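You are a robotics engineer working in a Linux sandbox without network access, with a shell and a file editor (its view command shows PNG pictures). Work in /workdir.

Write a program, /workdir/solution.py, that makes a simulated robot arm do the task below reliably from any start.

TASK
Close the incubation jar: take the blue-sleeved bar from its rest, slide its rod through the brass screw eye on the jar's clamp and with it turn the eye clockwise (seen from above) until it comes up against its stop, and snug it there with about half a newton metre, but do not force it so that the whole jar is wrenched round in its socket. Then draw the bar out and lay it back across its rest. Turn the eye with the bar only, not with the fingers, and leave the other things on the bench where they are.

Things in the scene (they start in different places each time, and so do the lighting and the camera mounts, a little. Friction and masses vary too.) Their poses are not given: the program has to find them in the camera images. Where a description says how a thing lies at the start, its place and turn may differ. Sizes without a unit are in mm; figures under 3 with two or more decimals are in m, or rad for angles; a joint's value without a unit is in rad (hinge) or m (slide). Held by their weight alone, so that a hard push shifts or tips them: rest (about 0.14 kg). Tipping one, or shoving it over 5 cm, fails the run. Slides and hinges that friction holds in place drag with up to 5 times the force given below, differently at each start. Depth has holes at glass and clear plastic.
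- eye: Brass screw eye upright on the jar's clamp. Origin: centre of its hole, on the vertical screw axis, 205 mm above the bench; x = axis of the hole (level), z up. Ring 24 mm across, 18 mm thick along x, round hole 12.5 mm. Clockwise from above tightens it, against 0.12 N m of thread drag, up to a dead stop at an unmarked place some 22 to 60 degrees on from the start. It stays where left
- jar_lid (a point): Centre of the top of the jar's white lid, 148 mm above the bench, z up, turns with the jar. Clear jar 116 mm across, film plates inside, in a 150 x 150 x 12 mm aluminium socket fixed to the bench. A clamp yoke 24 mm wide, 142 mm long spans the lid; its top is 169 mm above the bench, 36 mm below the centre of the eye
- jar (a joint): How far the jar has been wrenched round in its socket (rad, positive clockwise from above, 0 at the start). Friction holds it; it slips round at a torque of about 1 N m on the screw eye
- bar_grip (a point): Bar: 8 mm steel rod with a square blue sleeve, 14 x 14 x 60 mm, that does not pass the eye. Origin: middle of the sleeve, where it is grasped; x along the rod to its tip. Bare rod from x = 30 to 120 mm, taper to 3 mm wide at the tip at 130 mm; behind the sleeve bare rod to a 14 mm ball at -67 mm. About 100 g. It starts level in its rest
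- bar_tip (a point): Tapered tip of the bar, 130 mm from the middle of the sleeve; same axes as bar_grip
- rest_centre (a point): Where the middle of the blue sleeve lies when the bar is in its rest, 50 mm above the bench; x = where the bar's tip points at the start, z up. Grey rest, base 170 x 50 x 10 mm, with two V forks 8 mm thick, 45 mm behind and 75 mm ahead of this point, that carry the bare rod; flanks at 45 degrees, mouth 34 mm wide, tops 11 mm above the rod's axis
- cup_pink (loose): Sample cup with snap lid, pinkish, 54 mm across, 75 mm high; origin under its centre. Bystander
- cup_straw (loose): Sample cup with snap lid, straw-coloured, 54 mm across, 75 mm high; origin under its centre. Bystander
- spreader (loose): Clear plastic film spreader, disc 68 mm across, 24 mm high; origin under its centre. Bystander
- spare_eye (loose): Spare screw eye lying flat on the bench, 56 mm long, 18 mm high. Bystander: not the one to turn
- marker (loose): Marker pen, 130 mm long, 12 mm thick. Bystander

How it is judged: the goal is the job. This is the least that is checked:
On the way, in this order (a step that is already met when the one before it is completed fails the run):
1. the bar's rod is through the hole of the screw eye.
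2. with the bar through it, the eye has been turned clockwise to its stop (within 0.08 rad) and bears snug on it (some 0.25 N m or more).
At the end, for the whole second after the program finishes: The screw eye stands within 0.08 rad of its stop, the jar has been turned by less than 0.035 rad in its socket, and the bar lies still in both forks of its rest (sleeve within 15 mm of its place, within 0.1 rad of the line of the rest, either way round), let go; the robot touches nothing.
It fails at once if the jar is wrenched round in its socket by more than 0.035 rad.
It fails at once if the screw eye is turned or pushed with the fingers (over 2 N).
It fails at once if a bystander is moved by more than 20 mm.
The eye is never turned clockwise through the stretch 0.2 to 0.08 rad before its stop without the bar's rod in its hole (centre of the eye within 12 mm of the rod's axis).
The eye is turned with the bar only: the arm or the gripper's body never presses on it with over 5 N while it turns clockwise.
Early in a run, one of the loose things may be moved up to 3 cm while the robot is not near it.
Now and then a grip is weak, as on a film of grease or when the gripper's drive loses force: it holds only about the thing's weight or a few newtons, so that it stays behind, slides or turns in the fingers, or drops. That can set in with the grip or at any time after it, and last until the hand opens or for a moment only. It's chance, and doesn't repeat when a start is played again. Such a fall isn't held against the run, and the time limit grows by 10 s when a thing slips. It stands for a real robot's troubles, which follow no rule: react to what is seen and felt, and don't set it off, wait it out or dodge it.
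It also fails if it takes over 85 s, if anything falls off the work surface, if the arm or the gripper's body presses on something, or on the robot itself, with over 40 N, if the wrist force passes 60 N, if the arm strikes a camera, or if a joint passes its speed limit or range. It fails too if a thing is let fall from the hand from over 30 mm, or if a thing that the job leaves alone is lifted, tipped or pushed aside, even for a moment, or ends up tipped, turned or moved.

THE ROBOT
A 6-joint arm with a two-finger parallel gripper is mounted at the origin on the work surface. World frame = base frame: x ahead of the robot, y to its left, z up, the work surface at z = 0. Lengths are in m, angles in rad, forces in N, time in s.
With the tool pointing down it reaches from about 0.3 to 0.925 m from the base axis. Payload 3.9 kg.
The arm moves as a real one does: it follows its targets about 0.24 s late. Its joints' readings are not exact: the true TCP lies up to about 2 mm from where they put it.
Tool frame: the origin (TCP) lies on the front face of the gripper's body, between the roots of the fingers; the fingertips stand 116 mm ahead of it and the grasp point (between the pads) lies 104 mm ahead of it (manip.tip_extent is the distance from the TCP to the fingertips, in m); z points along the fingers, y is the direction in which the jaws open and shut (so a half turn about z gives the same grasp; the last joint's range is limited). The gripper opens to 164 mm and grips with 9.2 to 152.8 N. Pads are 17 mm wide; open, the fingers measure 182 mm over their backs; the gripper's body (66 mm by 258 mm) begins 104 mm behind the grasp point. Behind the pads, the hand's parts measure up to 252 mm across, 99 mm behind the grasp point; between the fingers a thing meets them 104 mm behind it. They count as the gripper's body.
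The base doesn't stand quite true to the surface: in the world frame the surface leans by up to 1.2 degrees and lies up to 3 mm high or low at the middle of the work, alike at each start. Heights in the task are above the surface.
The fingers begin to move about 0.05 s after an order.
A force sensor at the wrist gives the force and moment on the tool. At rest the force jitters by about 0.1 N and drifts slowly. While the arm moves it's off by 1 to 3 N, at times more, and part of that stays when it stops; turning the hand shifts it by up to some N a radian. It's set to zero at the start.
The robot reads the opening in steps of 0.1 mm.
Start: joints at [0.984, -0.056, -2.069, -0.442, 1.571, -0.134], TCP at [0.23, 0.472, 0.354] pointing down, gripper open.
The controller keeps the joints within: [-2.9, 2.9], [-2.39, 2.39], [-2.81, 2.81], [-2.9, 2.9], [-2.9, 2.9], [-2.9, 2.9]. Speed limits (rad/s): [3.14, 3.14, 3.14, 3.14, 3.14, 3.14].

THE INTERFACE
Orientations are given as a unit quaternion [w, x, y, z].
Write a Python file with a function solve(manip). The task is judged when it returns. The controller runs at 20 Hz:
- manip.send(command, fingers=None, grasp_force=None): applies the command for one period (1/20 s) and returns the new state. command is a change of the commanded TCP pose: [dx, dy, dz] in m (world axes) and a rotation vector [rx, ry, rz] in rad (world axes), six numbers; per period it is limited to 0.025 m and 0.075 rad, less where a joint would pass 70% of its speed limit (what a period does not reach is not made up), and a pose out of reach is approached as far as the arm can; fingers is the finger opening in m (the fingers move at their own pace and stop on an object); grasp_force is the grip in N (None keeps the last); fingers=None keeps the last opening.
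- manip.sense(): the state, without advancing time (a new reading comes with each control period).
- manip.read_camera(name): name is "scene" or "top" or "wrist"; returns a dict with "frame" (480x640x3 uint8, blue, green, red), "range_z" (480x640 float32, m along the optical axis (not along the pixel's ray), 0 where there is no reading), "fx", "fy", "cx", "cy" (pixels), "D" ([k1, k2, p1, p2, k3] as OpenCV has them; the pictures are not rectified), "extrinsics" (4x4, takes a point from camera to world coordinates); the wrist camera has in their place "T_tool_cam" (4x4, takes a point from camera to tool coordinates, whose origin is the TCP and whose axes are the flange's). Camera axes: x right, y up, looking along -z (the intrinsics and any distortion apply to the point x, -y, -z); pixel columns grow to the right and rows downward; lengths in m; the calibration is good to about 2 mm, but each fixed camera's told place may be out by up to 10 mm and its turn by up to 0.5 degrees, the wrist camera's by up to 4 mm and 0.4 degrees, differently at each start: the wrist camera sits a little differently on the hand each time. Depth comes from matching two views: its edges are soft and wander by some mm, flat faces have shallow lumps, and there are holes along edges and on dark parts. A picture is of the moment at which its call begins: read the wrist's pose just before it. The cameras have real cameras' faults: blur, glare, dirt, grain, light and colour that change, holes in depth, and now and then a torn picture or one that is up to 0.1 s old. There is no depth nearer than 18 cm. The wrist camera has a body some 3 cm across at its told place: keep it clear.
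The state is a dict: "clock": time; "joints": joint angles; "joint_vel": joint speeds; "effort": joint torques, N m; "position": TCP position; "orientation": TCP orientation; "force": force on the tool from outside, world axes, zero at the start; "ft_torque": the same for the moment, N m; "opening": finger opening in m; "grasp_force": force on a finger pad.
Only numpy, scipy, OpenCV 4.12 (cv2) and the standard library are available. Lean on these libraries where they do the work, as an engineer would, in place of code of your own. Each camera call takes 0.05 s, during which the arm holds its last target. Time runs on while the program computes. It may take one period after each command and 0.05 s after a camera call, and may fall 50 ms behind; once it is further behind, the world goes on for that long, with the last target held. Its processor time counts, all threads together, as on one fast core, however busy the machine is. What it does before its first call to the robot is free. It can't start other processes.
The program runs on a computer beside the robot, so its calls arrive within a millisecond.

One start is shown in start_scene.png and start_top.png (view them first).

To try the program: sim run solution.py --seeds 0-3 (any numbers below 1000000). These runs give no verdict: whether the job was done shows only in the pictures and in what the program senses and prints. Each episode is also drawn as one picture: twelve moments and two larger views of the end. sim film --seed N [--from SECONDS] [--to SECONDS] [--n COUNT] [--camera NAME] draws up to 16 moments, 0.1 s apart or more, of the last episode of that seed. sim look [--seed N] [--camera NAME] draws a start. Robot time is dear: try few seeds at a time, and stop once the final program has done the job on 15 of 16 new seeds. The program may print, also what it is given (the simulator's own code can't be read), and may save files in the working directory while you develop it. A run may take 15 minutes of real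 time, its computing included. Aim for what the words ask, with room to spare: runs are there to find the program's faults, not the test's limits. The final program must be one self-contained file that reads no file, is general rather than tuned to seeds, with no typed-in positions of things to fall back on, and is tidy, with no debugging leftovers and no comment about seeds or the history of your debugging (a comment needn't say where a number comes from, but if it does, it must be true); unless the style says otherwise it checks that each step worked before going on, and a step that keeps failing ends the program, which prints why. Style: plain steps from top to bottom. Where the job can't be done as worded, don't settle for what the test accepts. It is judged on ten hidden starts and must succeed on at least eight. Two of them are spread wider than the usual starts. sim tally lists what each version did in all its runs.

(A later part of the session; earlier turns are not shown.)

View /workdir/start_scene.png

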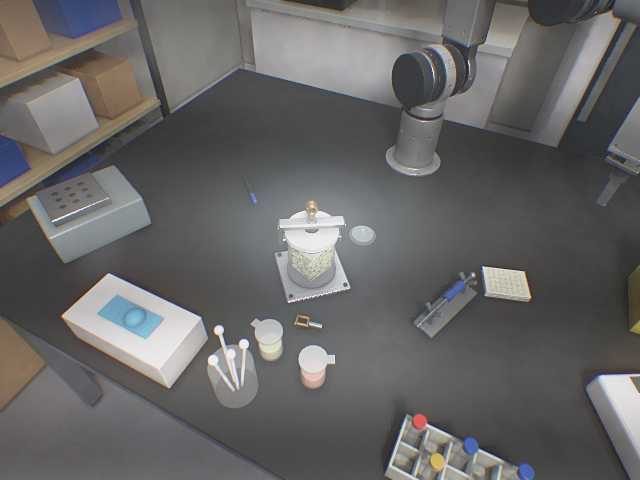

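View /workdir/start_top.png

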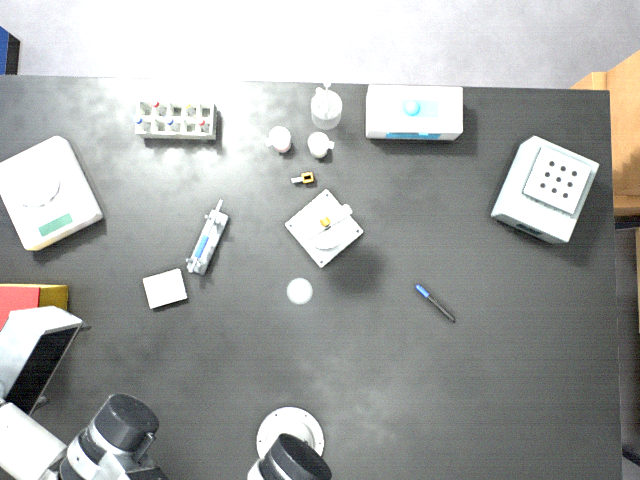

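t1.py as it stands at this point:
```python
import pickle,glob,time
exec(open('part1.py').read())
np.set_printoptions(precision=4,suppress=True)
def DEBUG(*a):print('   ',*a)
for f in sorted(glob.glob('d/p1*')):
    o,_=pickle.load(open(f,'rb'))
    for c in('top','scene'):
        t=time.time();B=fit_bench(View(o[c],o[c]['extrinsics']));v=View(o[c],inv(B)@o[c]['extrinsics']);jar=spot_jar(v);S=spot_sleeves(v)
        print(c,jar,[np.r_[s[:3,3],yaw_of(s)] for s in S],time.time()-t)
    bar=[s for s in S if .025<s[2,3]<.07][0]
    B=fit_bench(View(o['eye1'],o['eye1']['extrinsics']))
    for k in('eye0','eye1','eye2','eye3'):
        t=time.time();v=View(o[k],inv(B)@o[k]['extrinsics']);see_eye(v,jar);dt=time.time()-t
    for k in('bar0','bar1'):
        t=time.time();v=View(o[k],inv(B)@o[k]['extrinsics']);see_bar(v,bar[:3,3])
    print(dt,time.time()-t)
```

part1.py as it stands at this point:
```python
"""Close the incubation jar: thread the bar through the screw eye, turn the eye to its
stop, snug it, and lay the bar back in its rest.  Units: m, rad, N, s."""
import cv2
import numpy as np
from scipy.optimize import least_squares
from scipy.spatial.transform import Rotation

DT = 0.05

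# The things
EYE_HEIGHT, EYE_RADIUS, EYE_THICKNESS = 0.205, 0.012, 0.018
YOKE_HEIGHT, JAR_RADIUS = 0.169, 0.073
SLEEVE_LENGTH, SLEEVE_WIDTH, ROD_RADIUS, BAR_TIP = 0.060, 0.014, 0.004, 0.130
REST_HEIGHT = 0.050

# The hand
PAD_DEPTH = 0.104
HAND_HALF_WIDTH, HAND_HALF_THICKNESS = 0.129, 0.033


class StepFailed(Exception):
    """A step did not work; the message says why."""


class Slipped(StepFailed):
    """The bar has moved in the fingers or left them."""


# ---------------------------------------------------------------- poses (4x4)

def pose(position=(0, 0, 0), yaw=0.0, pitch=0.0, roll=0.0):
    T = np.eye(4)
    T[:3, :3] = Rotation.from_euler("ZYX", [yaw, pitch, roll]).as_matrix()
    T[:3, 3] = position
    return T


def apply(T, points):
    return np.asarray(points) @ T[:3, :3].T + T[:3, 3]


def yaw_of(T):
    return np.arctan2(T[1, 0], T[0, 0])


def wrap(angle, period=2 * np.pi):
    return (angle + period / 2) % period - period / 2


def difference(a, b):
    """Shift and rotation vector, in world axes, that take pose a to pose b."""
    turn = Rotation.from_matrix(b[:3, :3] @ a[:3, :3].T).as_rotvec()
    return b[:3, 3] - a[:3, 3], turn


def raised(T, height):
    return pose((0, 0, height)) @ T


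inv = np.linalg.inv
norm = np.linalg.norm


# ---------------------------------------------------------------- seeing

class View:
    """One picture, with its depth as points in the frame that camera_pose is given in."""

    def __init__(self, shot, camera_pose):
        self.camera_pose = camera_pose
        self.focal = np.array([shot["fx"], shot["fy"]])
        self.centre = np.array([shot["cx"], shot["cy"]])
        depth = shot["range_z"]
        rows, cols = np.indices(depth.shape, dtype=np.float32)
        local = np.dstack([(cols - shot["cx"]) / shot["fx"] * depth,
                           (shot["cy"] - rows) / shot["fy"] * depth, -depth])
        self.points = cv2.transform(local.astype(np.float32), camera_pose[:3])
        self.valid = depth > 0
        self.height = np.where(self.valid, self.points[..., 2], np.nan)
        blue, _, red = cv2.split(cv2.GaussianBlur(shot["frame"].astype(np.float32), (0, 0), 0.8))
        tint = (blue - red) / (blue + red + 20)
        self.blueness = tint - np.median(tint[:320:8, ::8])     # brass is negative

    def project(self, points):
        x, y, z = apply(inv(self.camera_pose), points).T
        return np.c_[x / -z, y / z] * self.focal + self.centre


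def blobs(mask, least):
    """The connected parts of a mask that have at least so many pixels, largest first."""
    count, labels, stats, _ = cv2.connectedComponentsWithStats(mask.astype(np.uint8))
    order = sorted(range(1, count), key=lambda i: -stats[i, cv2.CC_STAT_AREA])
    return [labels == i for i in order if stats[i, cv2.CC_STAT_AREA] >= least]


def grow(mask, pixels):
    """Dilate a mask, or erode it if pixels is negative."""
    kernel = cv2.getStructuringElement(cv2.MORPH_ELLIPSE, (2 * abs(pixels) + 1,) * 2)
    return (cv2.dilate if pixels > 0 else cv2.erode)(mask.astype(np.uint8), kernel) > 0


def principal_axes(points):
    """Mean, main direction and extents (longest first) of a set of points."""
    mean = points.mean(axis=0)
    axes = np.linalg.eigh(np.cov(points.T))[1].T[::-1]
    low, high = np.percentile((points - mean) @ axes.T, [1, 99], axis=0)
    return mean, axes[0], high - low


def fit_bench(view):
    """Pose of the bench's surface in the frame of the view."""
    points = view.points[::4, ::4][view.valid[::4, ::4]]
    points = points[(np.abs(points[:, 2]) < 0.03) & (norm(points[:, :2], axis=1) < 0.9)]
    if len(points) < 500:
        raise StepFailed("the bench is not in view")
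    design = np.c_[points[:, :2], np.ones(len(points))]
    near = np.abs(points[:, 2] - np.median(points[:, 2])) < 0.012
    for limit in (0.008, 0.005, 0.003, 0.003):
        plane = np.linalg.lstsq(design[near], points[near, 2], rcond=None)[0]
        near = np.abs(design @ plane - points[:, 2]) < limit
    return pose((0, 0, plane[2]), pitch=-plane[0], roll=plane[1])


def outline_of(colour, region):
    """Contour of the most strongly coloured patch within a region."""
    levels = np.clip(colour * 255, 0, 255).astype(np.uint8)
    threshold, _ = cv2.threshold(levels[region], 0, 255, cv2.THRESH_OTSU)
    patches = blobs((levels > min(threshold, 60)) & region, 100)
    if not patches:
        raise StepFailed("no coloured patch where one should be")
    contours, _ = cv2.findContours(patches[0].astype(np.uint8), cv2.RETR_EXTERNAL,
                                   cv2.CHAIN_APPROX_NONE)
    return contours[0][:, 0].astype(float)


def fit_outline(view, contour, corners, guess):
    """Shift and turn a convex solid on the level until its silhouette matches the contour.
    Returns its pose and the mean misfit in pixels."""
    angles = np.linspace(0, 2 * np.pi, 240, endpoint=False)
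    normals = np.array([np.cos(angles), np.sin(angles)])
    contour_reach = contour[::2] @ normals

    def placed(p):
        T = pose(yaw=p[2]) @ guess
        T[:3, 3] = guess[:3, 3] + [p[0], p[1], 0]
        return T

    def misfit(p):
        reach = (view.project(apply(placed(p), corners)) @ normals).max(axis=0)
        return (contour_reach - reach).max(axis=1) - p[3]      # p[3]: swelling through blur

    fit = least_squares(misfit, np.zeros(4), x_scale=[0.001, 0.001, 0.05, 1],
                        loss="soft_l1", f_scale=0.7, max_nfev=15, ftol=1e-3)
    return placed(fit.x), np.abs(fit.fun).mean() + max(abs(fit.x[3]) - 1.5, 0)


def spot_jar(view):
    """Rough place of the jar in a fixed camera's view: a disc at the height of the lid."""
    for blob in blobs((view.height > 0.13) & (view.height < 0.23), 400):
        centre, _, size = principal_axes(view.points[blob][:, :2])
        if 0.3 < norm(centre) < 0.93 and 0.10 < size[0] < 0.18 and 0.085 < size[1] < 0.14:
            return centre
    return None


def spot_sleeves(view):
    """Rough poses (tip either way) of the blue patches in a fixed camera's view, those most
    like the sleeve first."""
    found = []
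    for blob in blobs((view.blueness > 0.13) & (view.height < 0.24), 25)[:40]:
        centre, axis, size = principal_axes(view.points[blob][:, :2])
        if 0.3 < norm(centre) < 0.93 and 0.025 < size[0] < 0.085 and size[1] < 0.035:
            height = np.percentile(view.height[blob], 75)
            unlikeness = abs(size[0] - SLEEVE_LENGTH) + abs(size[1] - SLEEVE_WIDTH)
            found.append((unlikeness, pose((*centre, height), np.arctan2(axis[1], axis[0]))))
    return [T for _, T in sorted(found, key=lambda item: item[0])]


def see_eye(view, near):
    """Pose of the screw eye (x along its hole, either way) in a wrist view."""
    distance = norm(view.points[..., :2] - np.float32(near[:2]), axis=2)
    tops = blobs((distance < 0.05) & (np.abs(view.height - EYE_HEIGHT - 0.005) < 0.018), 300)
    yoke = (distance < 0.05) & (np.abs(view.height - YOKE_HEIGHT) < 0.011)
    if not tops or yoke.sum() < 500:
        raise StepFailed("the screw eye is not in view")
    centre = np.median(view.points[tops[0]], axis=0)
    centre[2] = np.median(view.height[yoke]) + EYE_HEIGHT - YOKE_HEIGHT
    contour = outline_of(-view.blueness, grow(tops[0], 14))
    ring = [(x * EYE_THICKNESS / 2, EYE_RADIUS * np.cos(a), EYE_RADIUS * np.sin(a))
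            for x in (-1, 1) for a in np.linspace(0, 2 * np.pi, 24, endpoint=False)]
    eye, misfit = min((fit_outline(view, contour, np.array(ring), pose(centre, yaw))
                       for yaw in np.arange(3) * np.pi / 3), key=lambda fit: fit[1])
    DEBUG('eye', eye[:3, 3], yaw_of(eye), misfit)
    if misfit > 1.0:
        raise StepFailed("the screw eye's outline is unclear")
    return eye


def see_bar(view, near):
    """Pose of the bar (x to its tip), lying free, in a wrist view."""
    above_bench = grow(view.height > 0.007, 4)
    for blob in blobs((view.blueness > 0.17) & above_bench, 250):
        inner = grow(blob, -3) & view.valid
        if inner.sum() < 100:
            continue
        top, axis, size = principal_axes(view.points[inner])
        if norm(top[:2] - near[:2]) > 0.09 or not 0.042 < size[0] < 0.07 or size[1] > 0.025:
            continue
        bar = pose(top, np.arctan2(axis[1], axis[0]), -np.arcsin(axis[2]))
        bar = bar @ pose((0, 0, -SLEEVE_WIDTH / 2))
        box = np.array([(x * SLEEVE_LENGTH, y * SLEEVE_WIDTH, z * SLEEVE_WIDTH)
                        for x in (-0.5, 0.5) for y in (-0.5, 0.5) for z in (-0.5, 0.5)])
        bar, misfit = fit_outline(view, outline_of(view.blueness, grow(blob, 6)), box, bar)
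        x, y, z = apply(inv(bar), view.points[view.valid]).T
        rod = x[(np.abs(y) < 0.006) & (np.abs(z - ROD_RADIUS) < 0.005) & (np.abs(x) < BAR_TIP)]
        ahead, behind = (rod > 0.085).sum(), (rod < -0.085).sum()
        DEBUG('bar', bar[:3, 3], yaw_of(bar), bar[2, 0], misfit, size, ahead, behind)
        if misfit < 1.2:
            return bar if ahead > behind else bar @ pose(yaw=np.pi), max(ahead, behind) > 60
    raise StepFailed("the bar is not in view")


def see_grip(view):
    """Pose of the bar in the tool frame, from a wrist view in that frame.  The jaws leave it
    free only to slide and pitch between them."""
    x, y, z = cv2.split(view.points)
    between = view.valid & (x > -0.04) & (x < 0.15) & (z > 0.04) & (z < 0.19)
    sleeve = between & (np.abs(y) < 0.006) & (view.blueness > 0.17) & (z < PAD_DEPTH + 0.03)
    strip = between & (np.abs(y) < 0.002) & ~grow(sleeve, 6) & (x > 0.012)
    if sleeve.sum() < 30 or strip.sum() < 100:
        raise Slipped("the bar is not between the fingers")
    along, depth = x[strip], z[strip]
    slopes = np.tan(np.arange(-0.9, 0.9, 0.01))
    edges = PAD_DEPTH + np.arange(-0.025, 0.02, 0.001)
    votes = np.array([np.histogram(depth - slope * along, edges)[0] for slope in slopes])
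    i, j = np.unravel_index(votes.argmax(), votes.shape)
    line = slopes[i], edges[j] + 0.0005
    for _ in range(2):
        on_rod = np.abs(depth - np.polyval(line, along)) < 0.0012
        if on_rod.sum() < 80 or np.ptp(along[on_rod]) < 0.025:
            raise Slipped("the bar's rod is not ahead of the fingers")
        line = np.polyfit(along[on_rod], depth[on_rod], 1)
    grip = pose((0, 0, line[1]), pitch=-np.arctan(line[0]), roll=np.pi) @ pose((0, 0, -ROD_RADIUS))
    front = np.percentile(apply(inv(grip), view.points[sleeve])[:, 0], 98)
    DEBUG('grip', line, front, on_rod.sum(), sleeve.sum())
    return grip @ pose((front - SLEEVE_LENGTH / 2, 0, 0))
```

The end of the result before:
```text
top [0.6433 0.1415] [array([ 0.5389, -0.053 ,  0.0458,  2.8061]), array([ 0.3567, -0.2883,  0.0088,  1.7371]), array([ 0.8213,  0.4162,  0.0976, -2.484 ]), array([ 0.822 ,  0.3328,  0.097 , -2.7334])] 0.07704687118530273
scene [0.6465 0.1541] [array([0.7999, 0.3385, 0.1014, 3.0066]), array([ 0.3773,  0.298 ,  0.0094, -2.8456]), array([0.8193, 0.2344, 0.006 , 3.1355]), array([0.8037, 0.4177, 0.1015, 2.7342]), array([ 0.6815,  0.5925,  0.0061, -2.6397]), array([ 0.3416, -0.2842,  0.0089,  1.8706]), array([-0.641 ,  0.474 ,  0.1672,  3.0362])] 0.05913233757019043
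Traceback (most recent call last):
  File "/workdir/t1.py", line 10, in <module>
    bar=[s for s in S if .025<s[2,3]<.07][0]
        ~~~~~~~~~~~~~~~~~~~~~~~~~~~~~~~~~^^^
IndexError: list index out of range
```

```bash
cd /workdir; python3 - <<'E'
s=open('part1.py').read()
s=s.replace('''        return np.c_[x / -z, y / z] * self.focal + self.centre
''','''        return np.c_[x / -z, y / z] * self.focal + self.centre

    def on_level(self, mask, height):
        """Where the rays of the masked pixels meet a level plane."""
        x, y = ((np.argwhere(mask)[:, ::-1] - self.centre) / self.focal).T
        rays = np.c_[x, -y, -np.ones_like(x)] @ self.camera_pose[:3, :3].T
        origin = self.camera_pose[:3, 3]
        return (origin + rays * (height - origin[2]) / rays[:, 2:])[:, :2]
''')
a=s.index('    for blob in blobs((view.blueness > 0.13)');b=s.index('            unlikeness')
s=s[:a]+'''    for blob in blobs(view.blueness > 0.13, 25)[:40]:
        if (blob & view.valid).sum() < 8:
            continue
        height = np.percentile(view.height[blob & view.valid], 75)
        centre, axis, size = principal_axes(view.on_level(blob, height))
        if 0.3 < norm(centre) < 0.93 and centre[0] > 0 and height < 0.24 \\
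                and 0.025 < size[0] < 0.085 and size[1] < 0.035:
'''+s[b:]
s=s.replace("            found.append((unl","            DEBUG('spot', centre, height, size)\n            found.append((unl")
open('part1.py','w').write(s)
E
python3 t1.py
```

```text
    spot [ 0.5375 -0.0525] 0.04579308 [0.0597 0.017 ]
    spot [ 0.3569 -0.2877] 0.008847391 [0.042 0.02 ]
    spot [0.8194 0.4146] 0.09764244 [0.0255 0.0204]
top [0.6433 0.1415] [array([ 0.5375, -0.0525,  0.0458,  2.794 ]), array([ 0.3569, -0.2877,  0.0088,  1.7291]), array([0.8194, 0.4146, 0.0976, 1.0101])] 0.055361270904541016
    spot [0.8049 0.4164] 0.101472616 [0.0272 0.0196]
    spot [ 0.5224 -0.0471] 0.052862167 [0.0625 0.0249]
    spot [0.8038 0.3373] 0.10138244 [0.0258 0.0196]
    spot [0.8181 0.2352] 0.0062360703 [0.0731 0.0038]
    spot [ 0.3445 -0.2822] 0.008873009 [0.0416 0.0263]
    spot [0.6825 0.592 ] 0.0060660113 [0.047  0.0035]
    spot [0.3789 0.2979] 0.0094297845 [0.0639 0.0044]
    spot [ 0.768  -0.4301] 0.025246935 [0.0616 0.0029]
scene [0.6465 0.1541] [array([ 0.768 , -0.4301,  0.0252,  1.5649]), array([ 0.5224, -0.0471,  0.0529,  2.8253]), array([ 0.3789,  0.2979,  0.0094, -2.8342]), array([0.8181, 0.2352, 0.0062, 3.1329]), array([ 0.6825,  0.592 ,  0.0061, -2.6522]), array([ 0.3445, -0.2822,  0.0089,  1.6872]), array([0.8049, 0.4164, 0.1015, 3.1133]), array([ 0.8038,  0.3373,  0.1014, -2.8837])] 0.056212663650512695
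    eye [0.6394 0.1375 0.2039] -0.0771932247047033 0.4250131050025041
    eye [0.6345 0.1391 0.204 ] -0.059743990905345996 1.2511710003750836
Traceback (most recent call last):
  File "/workdir/t1.py", line 13, in <module>
    t=time.time();v=View(o[k],inv(B)@o[k]['extrinsics']);see_eye(v,jar);dt=time.time()-t
                                                         ~~~~~~~^^^^^^^
  File "<string>", line 206, in see_eye
StepFailed: the screw eye's outline is unclear
```

```bash
cd /workdir; sed -i 's/and size\[1\] < 0.035:/and 0.008 < size[1] < 0.035:/; /DEBUG(.spot/d' part1.py; cat > t1.py <<'E'
import pickle,glob,time
exec(open('part1.py').read())
np.set_printoptions(precision=4,suppress=True)
def DEBUG(*a):print('   ',*a)
tiles=[];oo=outline_of
def outline_of(col,reg):
    c=oo(col,reg);u,v=c.mean(0).astype(int);v=max(v,55)
    a=cv2.resize(cv2.cvtColor(np.clip(col*400+60,0,255).astype('u1'),8)[v-55:v+55,u-40:u+40],None,fx=4,fy=4,interpolation=0)
    cv2.polylines(a,[((c-[u-40,v-55])*4+2).astype('i4')],True,(0,0,255));tiles.append(a);return c
for f in sorted(glob.glob('d/p1*')):
    o,_=pickle.load(open(f,'rb'))
    for c in('scene','top'):
        t=time.time();B=fit_bench(View(o[c],o[c]['extrinsics']));v=View(o[c],inv(B)@o[c]['extrinsics']);jar=spot_jar(v);S=spot_sleeves(v)
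        print(c,jar,[np.r_[s[:3,3],yaw_of(s)] for s in S][:2],time.time()-t)
    bar=[s for s in S if .025<s[2,3]<.07][0]
    B=fit_bench(View(o['eye1'],o['eye1']['extrinsics']))
    for k in('eye0','eye1','eye2','eye3'):
        t=time.time();v=View(o[k],inv(B)@o[k]['extrinsics'])
        try:see_eye(v,jar)
        except StepFailed as e:print(e)
        dt=time.time()-t
    for k in('bar0','bar1'):
        t=time.time();v=View(o[k],inv(B)@o[k]['extrinsics']);see_bar(v,bar[:3,3])
    print(dt,time.time()-t)
cv2.imwrite('m.png',np.vstack([np.hstack(tiles[i:i+6]) for i in range(0,24,6)]))
E
python3 t1.py
```

View /workdir/m.png

```text
scene [0.6465 0.1541] [array([ 0.5224, -0.0471,  0.0529,  2.8253]), array([ 0.3445, -0.2822,  0.0089,  1.6872])] 0.06885766983032227
top [0.6433 0.1415] [array([ 0.5375, -0.0525,  0.0458,  2.794 ]), array([ 0.3569, -0.2877,  0.0088,  1.7291])] 0.043524980545043945
    eye [0.6394 0.1375 0.2039] -0.07719369207774791 0.4250094014608358
    eye [0.6345 0.1391 0.204 ] -0.05974313232867925 1.2530786899817339
the screw eye's outline is unclear
    eye [0.6346 0.1443 0.2043] -0.07609807258428652 1.003069942478546
the screw eye's outline is unclear
    eye [0.6349 0.1392 0.2041] -0.033798276952824995 0.9104806079458687
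    bar [ 0.5231 -0.0565  0.0471] 2.795581661313612 0.014112233761991076 0.7605051971712684 [0.0538 0.0096 0.005 ] 0 629
    bar [ 0.5231 -0.0565  0.0471] 2.7789303172577746 0.01450689593262408 0.8564636676440307 [0.0539 0.0095 0.0045] 0 692
0.03832077980041504 0.0216829776763916
scene [0.5444 0.1548] [array([ 0.4717, -0.1265,  0.0526,  2.8819]), array([ 0.418 , -0.3099,  0.0067,  1.0267])] 0.05680561065673828
top [0.5248 0.152 ] [array([ 0.468 , -0.1242,  0.0485,  2.8879]), array([0.5298, 0.6345, 0.0635, 2.1818])] 0.03046584129333496
    eye [0.5329 0.1491 0.2047] -0.13411698401840857 0.6646814111989992
    eye [0.532  0.1488 0.205 ] -0.1281340391470704 0.7801464525728057
    eye [0.5316 0.1494 0.2052] -0.11965770899948769 0.7723869567303713
    eye [0.5319 0.1491 0.2047] -0.15180919209175375 1.1752712740504045
the screw eye's outline is unclear
Traceback (most recent call last):
  File "/workdir/t1.py", line 23, in <module>
    t=time.time();v=View(o[k],inv(B)@o[k]['extrinsics']);see_bar(v,bar[:3,3])
                                                         ~~~~~~~^^^^^^^^^^^^^
  File "<string>", line 230, in see_bar
StepFailed: the bar is not in view
```

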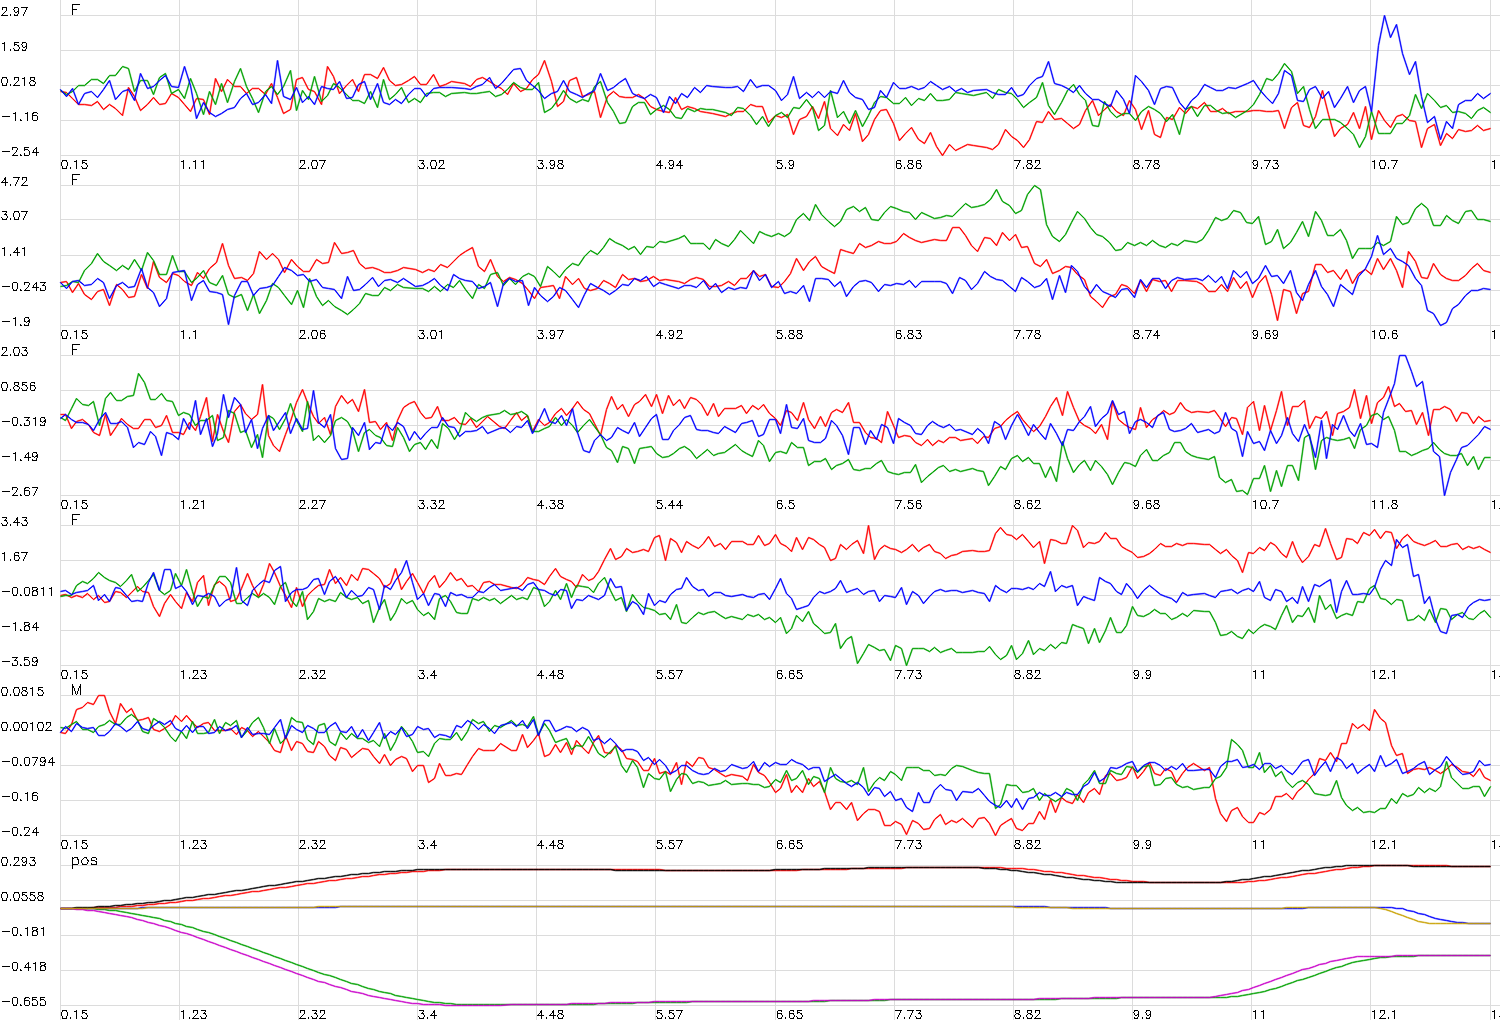

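```bash
cd /workdir; python3 - <<'E'
s=open('t1.py').read()
s=s.replace(";see_bar(v,bar[:3,3])","""
        try:see_bar(v,bar[:3,3])
        except StepFailed as e:
            print(e);tiles.append(cv2.resize(cv2.cvtColor(np.clip(v.blueness*400+60,0,255).astype('u1'),8)[80:300,240:400],(320,440)))""")
open('t1.py','w').write(s)
E
python3 t1.py | tail -32
```

View /workdir/m.png

```text
    bar [ 0.5231 -0.0565  0.0471] 2.7789303172577746 0.01450689593262408 0.8564636676440307 [0.0539 0.0095 0.0045] 0 692
0.03925275802612305 0.06813430786132812
scene [0.5444 0.1548] [array([ 0.4717, -0.1265,  0.0526,  2.8819]), array([ 0.418 , -0.3099,  0.0067,  1.0267])] 0.09940624237060547
top [0.5248 0.152 ] [array([ 0.468 , -0.1242,  0.0485,  2.8879]), array([0.5298, 0.6345, 0.0635, 2.1818])] 0.034636497497558594
    eye [0.5329 0.1491 0.2047] -0.13411698401840857 0.6646814111989992
    eye [0.532  0.1488 0.205 ] -0.1281340391470704 0.7801464525728057
    eye [0.5316 0.1494 0.2052] -0.11965770899948769 0.7723869567303713
    eye [0.5319 0.1491 0.2047] -0.15180919209175375 1.1752712740504045
the screw eye's outline is unclear
the bar is not in view
the bar is not in view
0.04616546630859375 0.009375333786010742
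scene [ 0.5625 -0.0866] [array([0.476 , 0.2173, 0.0535, 2.9094]), array([ 0.3369, -0.3039,  0.01  ,  1.436 ])] 0.06270575523376465
top [ 0.5517 -0.0983] [array([0.4794, 0.2116, 0.0465, 2.871 ]), array([ 0.5575, -0.6017,  0.0538,  1.1837])] 0.02986288070678711
    eye [ 0.5496 -0.0956  0.204 ] 0.3447154315456918 0.677261696772289
    eye [ 0.549  -0.0948  0.2043] 0.3461982260488876 0.8820620908912026
    eye [ 0.5499 -0.0938  0.2046] 0.3356955891695651 0.47058992795507426
    eye [ 0.5488 -0.0945  0.2041] 0.31991275807697556 1.0353211942487737
the screw eye's outline is unclear
    bar [0.478  0.2174 0.0506] 2.8818535245558508 -0.006914343227970821 0.42945617847934403 [0.0555 0.0105 0.0052] 0 652
    bar [0.478  0.2174 0.0504] 2.8694810400099224 -0.004887800650931035 0.30918600882876474 [0.0556 0.0107 0.006 ] 0 649
0.04087543487548828 0.02847886085510254
scene [ 0.5262 -0.1674] [] 0.08297157287597656
top [ 0.5041 -0.1677] [array([0.5325, 0.1417, 0.0501, 2.8016]), array([ 0.4007, -0.2944,  0.009 ,  1.0176])] 0.023433208465576172
    eye [ 0.5073 -0.1739  0.2053] -0.11414898438084793 0.37608793568279425
    eye [ 0.5059 -0.1761  0.2054] -0.15350561129479373 0.7802592832594768
    eye [ 0.5035 -0.1762  0.2056] -0.16457070513005162 0.4306896895164885
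    eye [ 0.5062 -0.1766  0.2055] -0.11888882684065206 1.1104784231565614
the screw eye's outline is unclear
    bar [0.5339 0.138  0.0531] 2.7858584253935685 -0.018683106262326832 0.2956404588072595 [0.0568 0.0124 0.0069] 0 668
    bar [0.534 0.138 0.053] 2.7862546077147528 -0.015412015144347138 0.3401728906224957 [0.0569 0.0134 0.0094] 0 699
0.038407325744628906 0.03362560272216797
```

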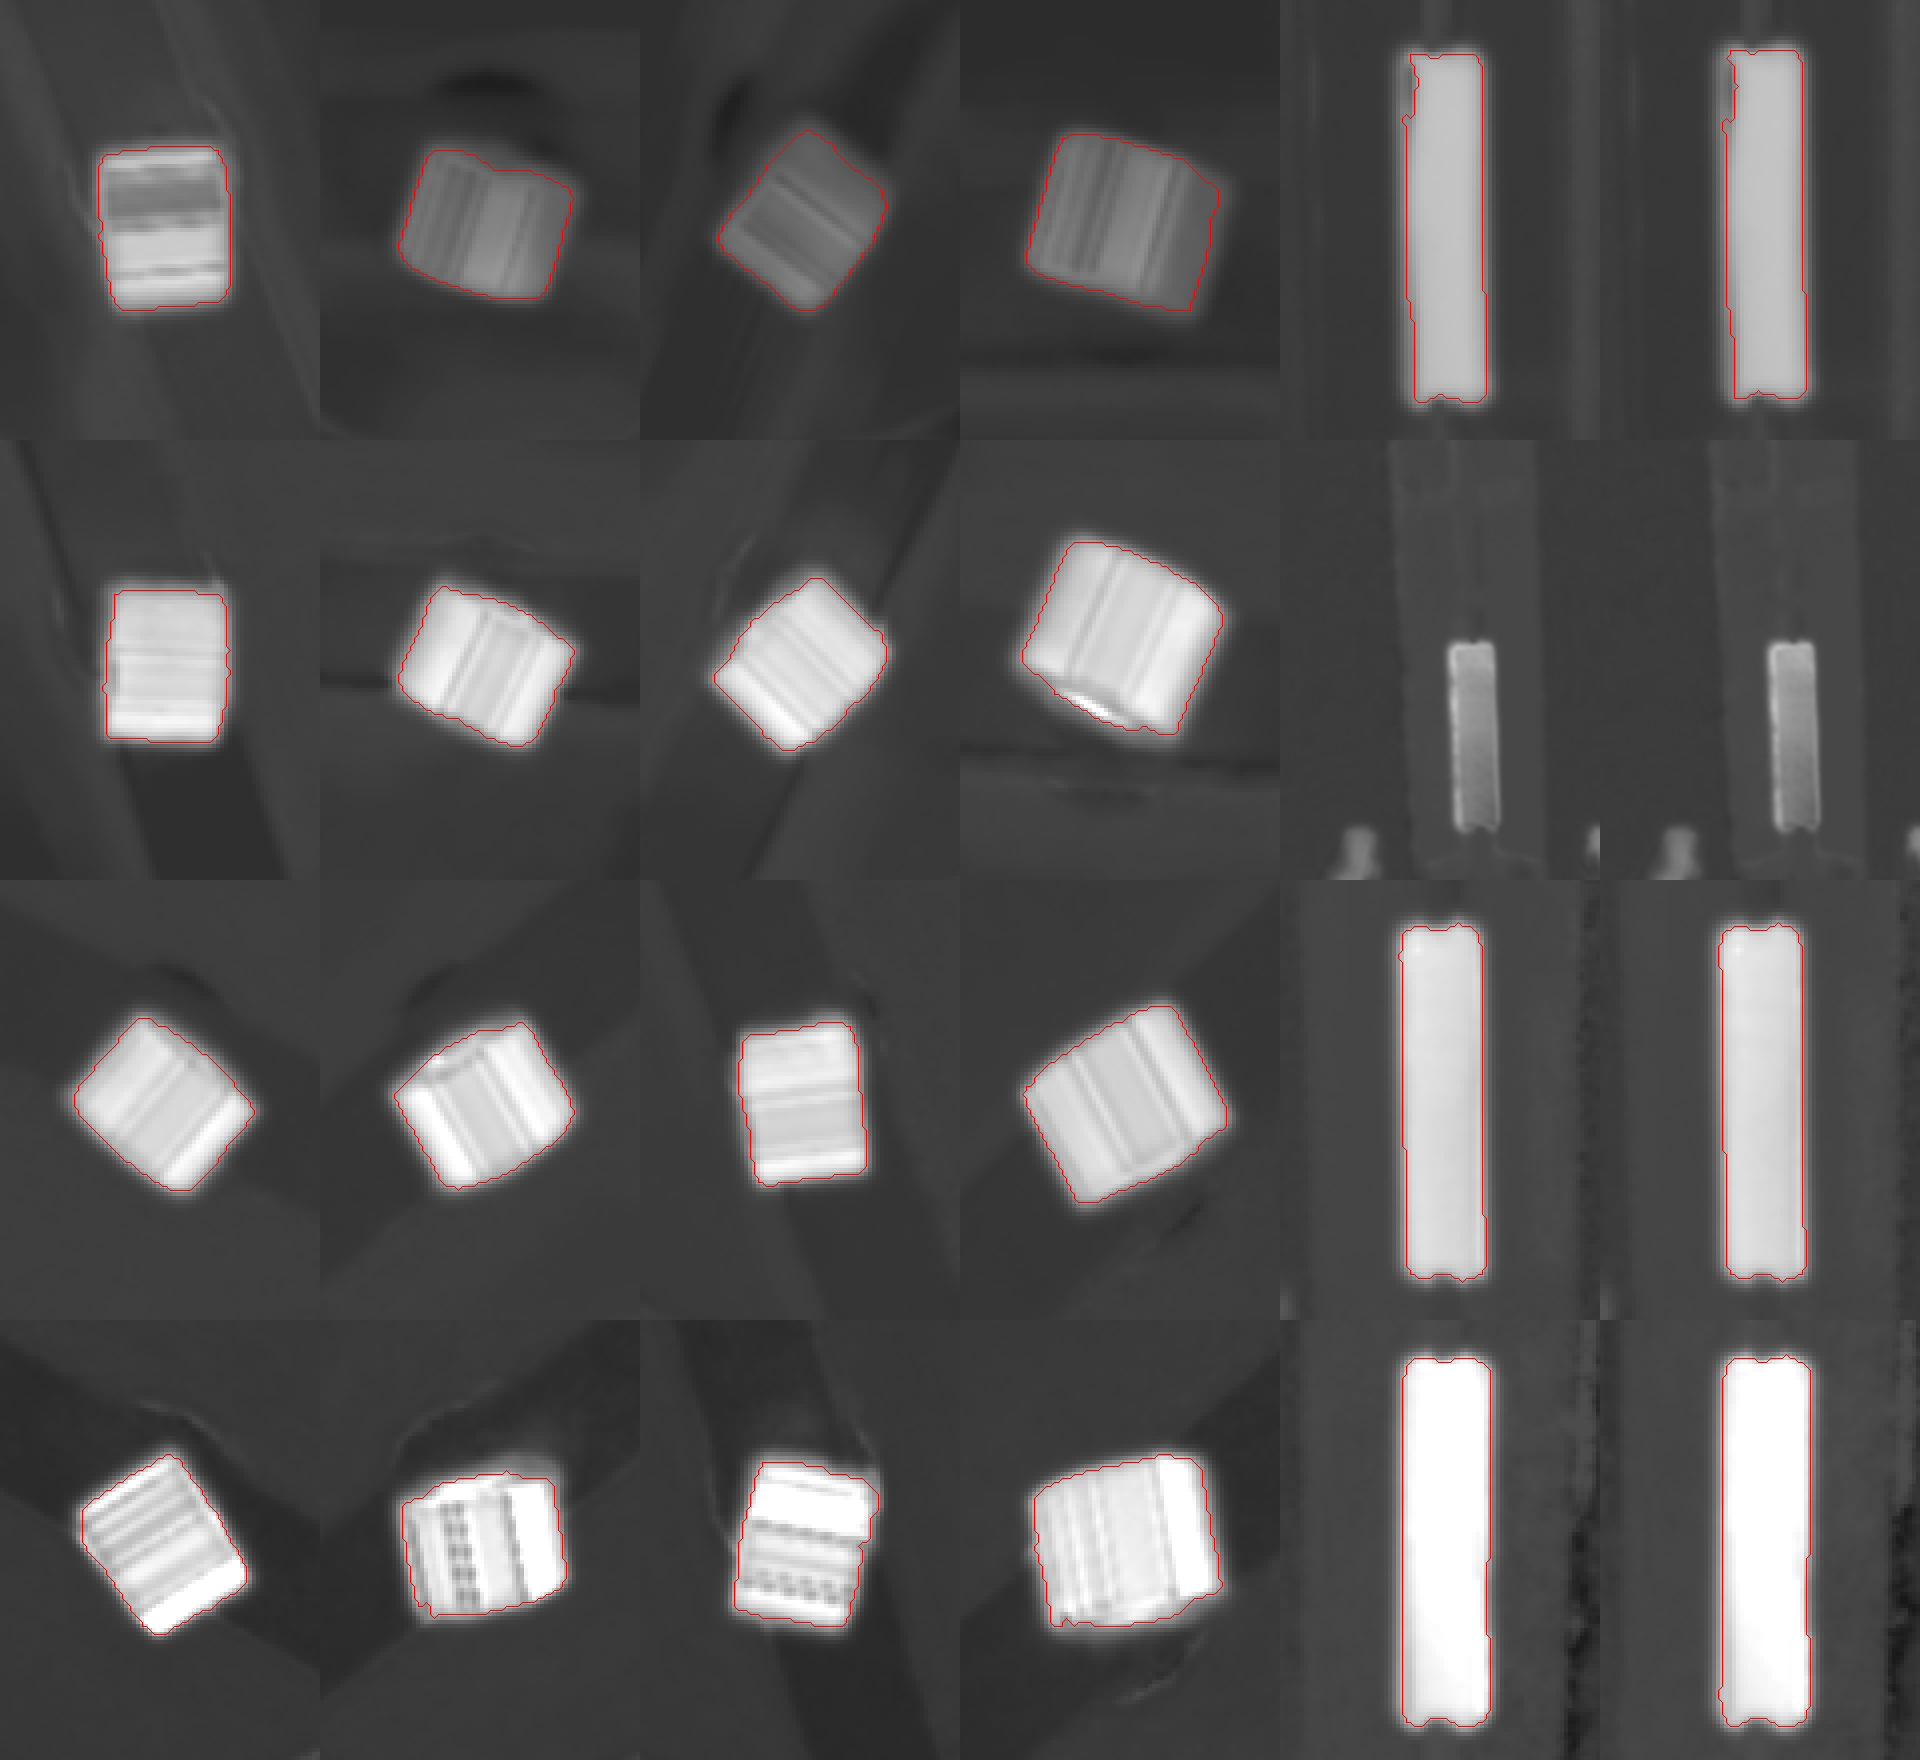

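```bash
cd /workdir; python3 - <<'E'
s=open('part1.py').read()
s=s.replace('''    ring = [(x * EYE_THICKNESS / 2, EYE_RADIUS * np.cos(a), EYE_RADIUS * np.sin(a))
            for x in (-1, 1) for a in np.linspace(0, 2 * np.pi, 24, endpoint=False)]
''','''    half, chamfer = EYE_THICKNESS / 2, 0.001
    ring = [(side * x, radius * np.cos(a), radius * np.sin(a))
            for x, radius in ((half, EYE_RADIUS - chamfer), (half - chamfer, EYE_RADIUS))
            for side in (-1, 1) for a in np.linspace(0, 2 * np.pi, 20, endpoint=False)]
''')
s=s.replace("if misfit > 1.0:","if misfit > 1.4:")
s=s.replace('''    contours, _ = cv2.findContours(patches[0].astype(np.uint8), cv2.RETR_EXTERNAL,
                                   cv2.CHAIN_APPROX_NONE)
''','''    filled = np.zeros(region.shape, np.uint8)       # the hull closes notches cut by glints
    cv2.fillConvexPoly(filled, cv2.convexHull(cv2.findNonZero(patches[0].astype(np.uint8))), 1)
    contours, _ = cv2.findContours(filled, cv2.RETR_EXTERNAL, cv2.CHAIN_APPROX_NONE)
''')
s=s.replace("min(threshold, 60)","threshold")
s=s.replace('''    for blob in blobs((view.blueness > 0.17) & above_bench, 250):
''','''    for blob in (blob for level in (0.25, 0.15, 0.08)
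                 for blob in blobs((view.blueness > level) & above_bench, 250)):
''')
s=s.replace("0.042 < size[0]","0.046 < size[0]")
a=s.index("    between = view.valid");b=s.index("    along, depth")
s=s[:a]+'''    between = view.valid & (x > -0.04) & (x < 0.15) & (z > 0.04) & (z < 0.19)
    strip = between & (np.abs(y) < 0.002) & (x > 0.03)
    if strip.sum() < 80:
        raise Slipped("the bar is not between the fingers")
'''+s[b:]
a=s.index("    front = np.percentile")
s=s[:a]+'''    around = between & (np.abs(y) < 0.005)
    along, _, up = apply(inv(grip), view.points[around]).T
    blueness = view.blueness[around] - np.median(view.blueness[strip][on_rod])
    blueness[np.abs(up) > SLEEVE_WIDTH] = 0
    sleeve = blueness > max(0.06, np.percentile(blueness, 95) / 2)
    if sleeve.sum() < 30:
        raise Slipped("the bar's sleeve is not between the fingers")
    front = np.percentile(along[sleeve], 97)
    DEBUG('grip', line, front, on_rod.sum(), sleeve.sum())
    return grip @ pose((front - SLEEVE_LENGTH / 2, 0, 0))

'''
open('part1.py','w').write(s)
E
python3 t1.py | grep -v '^[st]'
cat > part2.py <<'E'

# ---------------------------------------------------------------- the robot

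class Robot:
    """The arm, with poses and forces expressed in the frame of the bench's surface."""

    def __init__(self, manip):
        self.manip = manip
        self.bench = np.eye(4)              # the bench's frame in the world
        self.camera_fix = np.zeros(3)       # correction of the wrist camera's told place
        self.grip = None                    # the held bar's pose in the tool frame
        self.target = self.tool()

    def tool(self):
        state = self.manip.sense()
        T = pose(state["position"])
        T[:3, :3] = Rotation.from_quat(state["orientation"], scalar_first=True).as_matrix()
        return inv(self.bench) @ T

    def wrench(self):
        """Force and moment on the tool."""
        state = self.manip.sense()
        return np.array([state["force"], state["ft_torque"]]) @ self.bench[:3, :3]

    def opening(self):
        return self.manip.sense()["opening"]

    def level_to(self, view):
        """Move the working frame onto the bench as a view shows it."""
        change = fit_bench(view)
        self.bench = self.bench @ change
        self.target = inv(change) @ self.target

    def step(self, target, **hand):
        command = np.array(difference(self.target, target)) @ self.bench[:3, :3].T
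        self.manip.send(command.ravel(), **hand)
        self.target = target

    def hold(self, seconds, **hand):
        """Stand still; returns the mean wrench over that time."""
        readings = []
        for _ in range(round(seconds / DT)):
            self.step(self.target, **hand)
            readings.append(self.wrench())
        return np.mean(readings, axis=0)

    def path(self, goal, speed, turn_rate=1.3):
        """Targets, one a period, that lead straight to a goal with a smooth start and end."""
        start = self.target
        shift, turn = difference(start, goal)
        heading = np.arctan2(start[1, 3], start[0, 3]), np.arctan2(goal[1, 3], goal[0, 3])
        yaw_change = (wrap(yaw_of(goal) - heading[1]) - wrap(yaw_of(start) - heading[0])
                      + heading[1] - heading[0])
        if turn[2] * yaw_change < -1:       # the short way round would overwind the last joint
            turn = turn * (1 - 2 * np.pi / norm(turn))
        cruise = max(norm(shift) / speed, norm(turn) / turn_rate, DT)
        ramp = min(0.2 + speed, 0.5)
        profile = np.convolve(np.ones(int(np.ceil(cruise / DT))), np.ones(round(ramp / DT)))
        for share in np.cumsum(profile) / profile.sum():
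            T = pose(start[:3, 3] + share * shift)
            T[:3, :3] = Rotation.from_rotvec(share * turn).as_matrix() @ start[:3, :3]
            yield T

    def move(self, goal, speed=0.35, **hand):
        for target in self.path(goal, speed):
            self.step(target, **hand)

    def settle(self):
        """Wait for the arm to catch up with its target."""
        for _ in range(25):
            before = self.tool()
            self.hold(DT)
            shift, turn = difference(before, self.tool())
            lag, _ = difference(self.tool(), self.target)
            if norm(shift) < 0.0002 and norm(turn) < 0.001 and norm(lag) < 0.003:
                return

    def go(self, goal, speed=0.35, **hand):
        """Move through free space and come to rest at the goal."""
        for _ in range(2):
            self.move(goal, speed, **hand)
            self.settle()
            shift, turn = difference(self.tool(), goal)
            if norm(shift) < 0.004 and norm(turn) < 0.02:
                return
            self.target = self.tool()       # what the controller cut short is not made up
        raise StepFailed("the arm cannot reach its goal")

    def look(self, camera="wrist", in_tool_frame=False):
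        tool = np.eye(4) if in_tool_frame else self.tool()
        shot = self.manip.read_camera(camera)
        if camera == "wrist":
            view = View(shot, tool @ pose(self.camera_fix) @ shot["T_tool_cam"])
        else:
            view = View(shot, inv(self.bench) @ shot["extrinsics"])
        self.hold(DT)
        return view


def hand_at(frame, along=0.0, height=0.0, lean=0.0):
    """Tool pose, pointing down, whose grasp point is so far along and above a frame."""
    return frame @ pose((along, 0, height), roll=np.pi + lean) @ pose((0, 0, -PAD_DEPTH))

E
cat > dev.py <<'E'

import pickle,time,os
np.set_printoptions(precision=4,suppress=True,linewidth=200)
_L={'log':[],'shots':[],'marks':[]}
def DEBUG(*a):
    t=_L['m'].sense()['clock'];_L['marks'].append((t,a));print('%.2f'%t,*[round(float(x),4) if isinstance(x,(float,np.floating)) else x for x in a])
class _W:
    def __init__(s,m):s.m=m;s.tip_extent=m.tip_extent
    def sense(s):return s.m.sense()
    def send(s,c,**k):
        r=s.m.send(c,**k);_L['log'].append(dict(r,cmd=np.array(c)));return r
    def read_camera(s,n):
        st=s.m.sense();r=s.m.read_camera(n);_L['shots'].append((n,st,r));return r
_solve=solve
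def solve(m):
    _L['m']=m
    try:_solve(_W(m))
    finally:
        m=_L.pop('m');fn='d/r_%d.pkl'%(time.time()*100%1e8);print(fn,'END',m.sense()['clock']);pickle.dump(_L,open(fn,'wb'))
E
cat > exp.py <<'E'
def solve(manip):
    r=Robot(manip)
    r.level_to(r.look('top'));v=r.look('top');jar=spot_jar(v);bar=[s for s in spot_sleeves(v) if .025<s[2,3]<.07][0]
    rad=np.arctan2(jar[1],jar[0]);E=[];Rs=[]
    for k,dy in enumerate((1.9,0)):
        r.go(hand_at(pose((*jar,EYE_HEIGHT),rad+dy),-.08,.04))
        if k==0:r.level_to(r.look())
        E.append(see_eye(r.look(),jar));see_eye(r.look(),jar);Rs.append(r.tool()[:2,:2]);jar=E[-1][:2,3]
    d=np.linalg.solve(Rs[0]-Rs[1],(E[0]-E[1])[:2,3]);r.camera_fix[:2]=-d;DEBUG('fix',d)
    eye=see_eye(r.look(),jar);eye=pose(eye[:3,3],rad+wrap(yaw_of(eye)-rad,np.pi))
    bar=pose((*bar[:2,3],.05),wrap(yaw_of(bar),np.pi))
    r.move(hand_at(bar,-.02,.2),fingers=.05);r.go(hand_at(bar,-.02,.09))
    bar,sure=see_bar(r.look(),bar[:3,3]);bar=pose(bar[:3,3],yaw_of(bar))
    r.move(hand_at(bar,.016,.03),.2);r.go(hand_at(bar,.016),.1)
    for i in range(20):r.hold(DT,fingers=0.,grasp_force=100)
    DEBUG('exp',(inv(r.tool())@bar)[:3],r.opening())
    see_grip(r.look(in_tool_frame=True))
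    r.go(raised(r.target,.03),.1);g=see_grip(r.look(in_tool_frame=True))
    r.move(raised(r.target,.165));r.move(raised(eye@pose((-.15,0,0))@inv(g),.04));r.go(eye@pose((-.15,0,0))@inv(g),.2)
    g=see_grip(r.look(in_tool_frame=True));T=lambda s=.08,y=0,z=0,a=0:eye@pose(yaw=a)@pose((-s,y,z))@inv(g)
    r.go(T(.15));w0=r.hold(.3);DEBUG('insert')
    for t in r.path(T(),.025):
        r.step(t)
        if norm(r.wrench()[0]-w0[0])>8:DEBUG('blocked');return
    r.settle();w0=r.hold(.3)
    for ax in((1,0),(-1,0),(0,1),(0,-1)):
        for u in np.arange(0,.006,.00012):
            r.step(T(y=ax[0]*u,z=ax[1]*u))
            if norm(r.wrench()[0]-w0[0])>4:break
        r.hold(.3);w=r.hold(.2)
        DEBUG('wall',ax,u,(inv(eye)@r.tool()@g@pose((.08,0,0)))[:3,3],(w-w0)[0]@eye[:3,:3]);r.move(T(),.02)
    r.settle();w0=r.hold(.3);DEBUG('turn');y=z=0;a=0;H=[]
    while a>-1.3:
        a-=.1*DT;r.step(T(y=y,z=z,a=a));w=r.wrench()-w0
        tq=(w[1]+np.cross(r.tool()[:3,3]-eye[:3,3],w[0]))[2];f=w[0]@(eye@pose(yaw=a))[:3,:3]
        y+=f[1]*DT*.0002;z+=f[2]*DT*.0002
        H.append((manip.sense()['clock'],a,wrap(yaw_of(r.tool())-yaw_of(eye)),tq,*f,y,z,r.opening(),w[1][2]))
        if tq>.7 or norm(f)>25:break
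    for i in range(70):
        if i>20:a+=.05*DT
        r.step(T(y=y,z=z,a=a));w=r.wrench()-w0
        tq=(w[1]+np.cross(r.tool()[:3,3]-eye[:3,3],w[0]))[2];f=w[0]@(eye@pose(yaw=a))[:3,:3]
        H.append((manip.sense()['clock'],a,wrap(yaw_of(r.tool())-yaw_of(eye)),tq,*f,y,z,r.opening(),w[1][2]))
    _L['H']=np.array(H);see_grip(r.look(in_tool_frame=True));see_eye(r.look(),jar)
E
cat part1.py part2.py exp.py dev.py > run.py; sim run run.py --seeds 2-3
```

```text
    eye [0.6393 0.1375 0.2039] -0.09173708169601422 0.42727985983096534
    eye [0.6346 0.1392 0.204 ] -0.0616313232138583 0.46901449516361476
    eye [0.6346 0.1443 0.2043] -0.08750034766008652 0.3635494259076009
    eye [0.6349 0.1391 0.2041] -0.056205654782878 0.39631732598794017
    bar [ 0.523  -0.0566  0.0473] 2.7960662404627876 0.008107402692496522 0.45059063300232594 [0.0526 0.0077 0.004 ] 0 620
    bar [ 0.523  -0.0565  0.0472] 2.7859075413336187 0.010751844682323567 0.4242476292307744 [0.0526 0.0077 0.0035] 0 684
0.0419614315032959 0.07858610153198242
    eye [0.533  0.149  0.2047] -0.13369327074751947 0.35344352681176894
    eye [0.5319 0.1489 0.205 ] -0.14006478238430486 0.3863513920356403
    eye [0.5316 0.1494 0.2052] -0.13895434475033036 0.4575459982770392
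    eye [0.5319 0.1491 0.2047] -0.13356232070823962 0.5041420572484276
    bar [ 0.474  -0.1285  0.0477] 2.8864674182382033 0.003035466617507965 0.47214312581427703 [0.0518 0.0118 0.0036] 0 750
    bar [ 0.474  -0.1285  0.0477] 2.8868936201090114 -0.0032340287633563693 0.4754799054558334 [0.0519 0.0118 0.0039] 0 709
0.03942060470581055 0.08412361145019531
    eye [ 0.5496 -0.0956  0.204 ] 0.33912071587713005 0.33875743444691236
    eye [ 0.5488 -0.0948  0.2043] 0.34624287491403827 0.3792361164261409
    eye [ 0.5499 -0.0938  0.2046] 0.3292867177703526 0.38048347015897704
    eye [ 0.5488 -0.0945  0.2041] 0.3293896467629191 0.4665380895066591
    bar [0.4781 0.2173 0.0506] 2.8743535444862016 -0.003981588798946282 0.3623316423590659 [0.0543 0.0095 0.0043] 0 656
    bar [0.478  0.2174 0.0505] 2.88108592979399 -0.0038170461843949374 0.3133156064180139 [0.0543 0.0097 0.0056] 0 652
0.047655582427978516 0.0493006706237793
    eye [ 0.5073 -0.1741  0.2053] -0.09699950258615017 0.44908830702612584
    eye [ 0.5058 -0.176   0.2054] -0.1304412040760552 0.48870002499050386
    eye [ 0.5034 -0.1762  0.2056] -0.16427004940539283 0.45986897132947097
    eye [ 0.5062 -0.1766  0.2055] -0.12089119443194879 0.49743596572245036
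    bar [0.5338 0.138  0.0533] 2.793992367394014 -0.01582759183026478 0.16516960867742528 [0.0555 0.0113 0.0057] 0 675
    bar [0.5338 0.1379 0.0532] 2.7943057610066298 -0.01801419910800627 0.19436440044076242 [0.0559 0.0111 0.0054] 0 685
0.03648734092712402 0.10033726692199707
seed 2: ran (43.66 s, 0.06 s of it while the program computed)
  peaks (forces smoothed over 0.04 s; joint_speed as a share of its limit): {'wrist_N': 9.36, 'joint_speed': 0.42}
  printed:
    3.20 eye [0.642  0.1396 0.2042] -0.0714 0.7748
    3.30 eye [0.6419 0.1398 0.2041] -0.0597 0.6573
    5.90 eye [0.6351 0.1396 0.205 ] -0.0649 0.6808
    6.00 eye [0.6351 0.1396 0.205 ] -0.0373 0.7118
    6.00 fix [-0.0039  0.0017]
    6.10 eye [0.6385 0.1421 0.205 ] -0.059 0.6369
    8.50 bar [ 0.5277 -0.0562  0.0486] 2.795 0.008 0.1533 [0.0528 0.0074 0.0034] 0 721
    11.20 exp [[ 1.      0.      0.0015 -0.0163]
     [ 0.     -1.     -0.      0.0003]
     [ 0.0015  0.     -1.      0.1046]] 0.0133
    11.30 grip [0.0121 0.1011] 0.014 1276 821
    12.40 grip [0.0113 0.1011] 0.0138 1291 821
    15.60 grip [0.0108 0.1012] 0.0141 1163 526
    16.45 insert
    22.15 wall (1, 0) 0.0037 [0.0003 0.003  0.0005] [-0.1769 -5.9453 -0.8235]
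    24.65 wall (-1, 0) 0.0038 [ 0.0001 -0.0029  0.0007] [ 0.6111  5.6351 -0.3399]
    26.90 wall (0, 1) 0.0032 [-0.      0.0002  0.0035] [ 0.3359 -0.5616 -6.721 ]
    27.80 wall (0, -1) 0.0 [0.0009 0.0004 0.0017] [ 0.1426 -0.2725  0.0123]
    28.35 turn
    42.20 grip [0.0125 0.1013] 0.0138 956 805
    42.30 eye [0.6384 0.1417 0.2055] -0.6795 0.6939
    d/r_22330970.pkl END 42.3
seed 3: ran (44.72 s, 0.07 s of it while the program computed)
  peaks (forces smoothed over 0.04 s; joint_speed as a share of its limit): {'wrist_N': 10.12, 'joint_speed': 0.43}
  printed:
    3.55 eye [ 0.55   -0.0971  0.2044] 0.3089 0.6609
    3.65 eye [ 0.55   -0.0971  0.2044] 0.3355 0.6782
    6.25 eye [ 0.5483 -0.0963  0.2051] 0.3266 0.7763
    6.35 eye [ 0.5483 -0.0963  0.2051] 0.3066 0.7097
    6.35 fix [-0.0011  0.0004]
    6.45 eye [ 0.5494 -0.0961  0.2052] 0.3067 0.7283
    9.30 bar [0.4794 0.2171 0.0543] 2.8684 -0.0072 0.3729 [0.0543 0.009  0.0035] 0 765
    12.00 exp [[ 1.     -0.      0.0015 -0.0163]
     [-0.     -1.      0.0001  0.0003]
     [ 0.0015 -0.0001 -1.      0.1046]] 0.0132
    12.10 grip [-0.0038  0.1013] 0.014 1406 585
    13.20 grip [-0.0061  0.1014] 0.0138 1313 687
    16.80 grip [-0.0041  0.1013] 0.0139 1366 814
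    17.65 insert
    23.10 wall (1, 0) 0.0031 [0.0003 0.0027 0.0009] [ 0.9797 -5.6952 -1.5112]
    25.55 wall (-1, 0) 0.0037 [ 0.0003 -0.0029  0.0003] [-0.5469  6.238  -0.6994]
    27.70 wall (0, 1) 0.003 [0.     0.0002 0.0032] [-1.6989  0.0699 -7.5507]
    28.60 wall (0, -1) 0.0 [ 0.001  -0.0001  0.0016] [ 0.3496 -0.1328 -1.4006]
    29.15 turn
    43.25 grip [0.0074 0.1011] 0.0131 1010 701
    43.35 eye [ 0.5498 -0.0958  0.2055] -0.3369 0.5084
    d/r_22331132.pkl END 43.35
seed 2 drawn, picture: /workdir/pics/film_8_2.png
seed 3 drawn, picture: /workdir/pics/film_8_3.png
2 run
```

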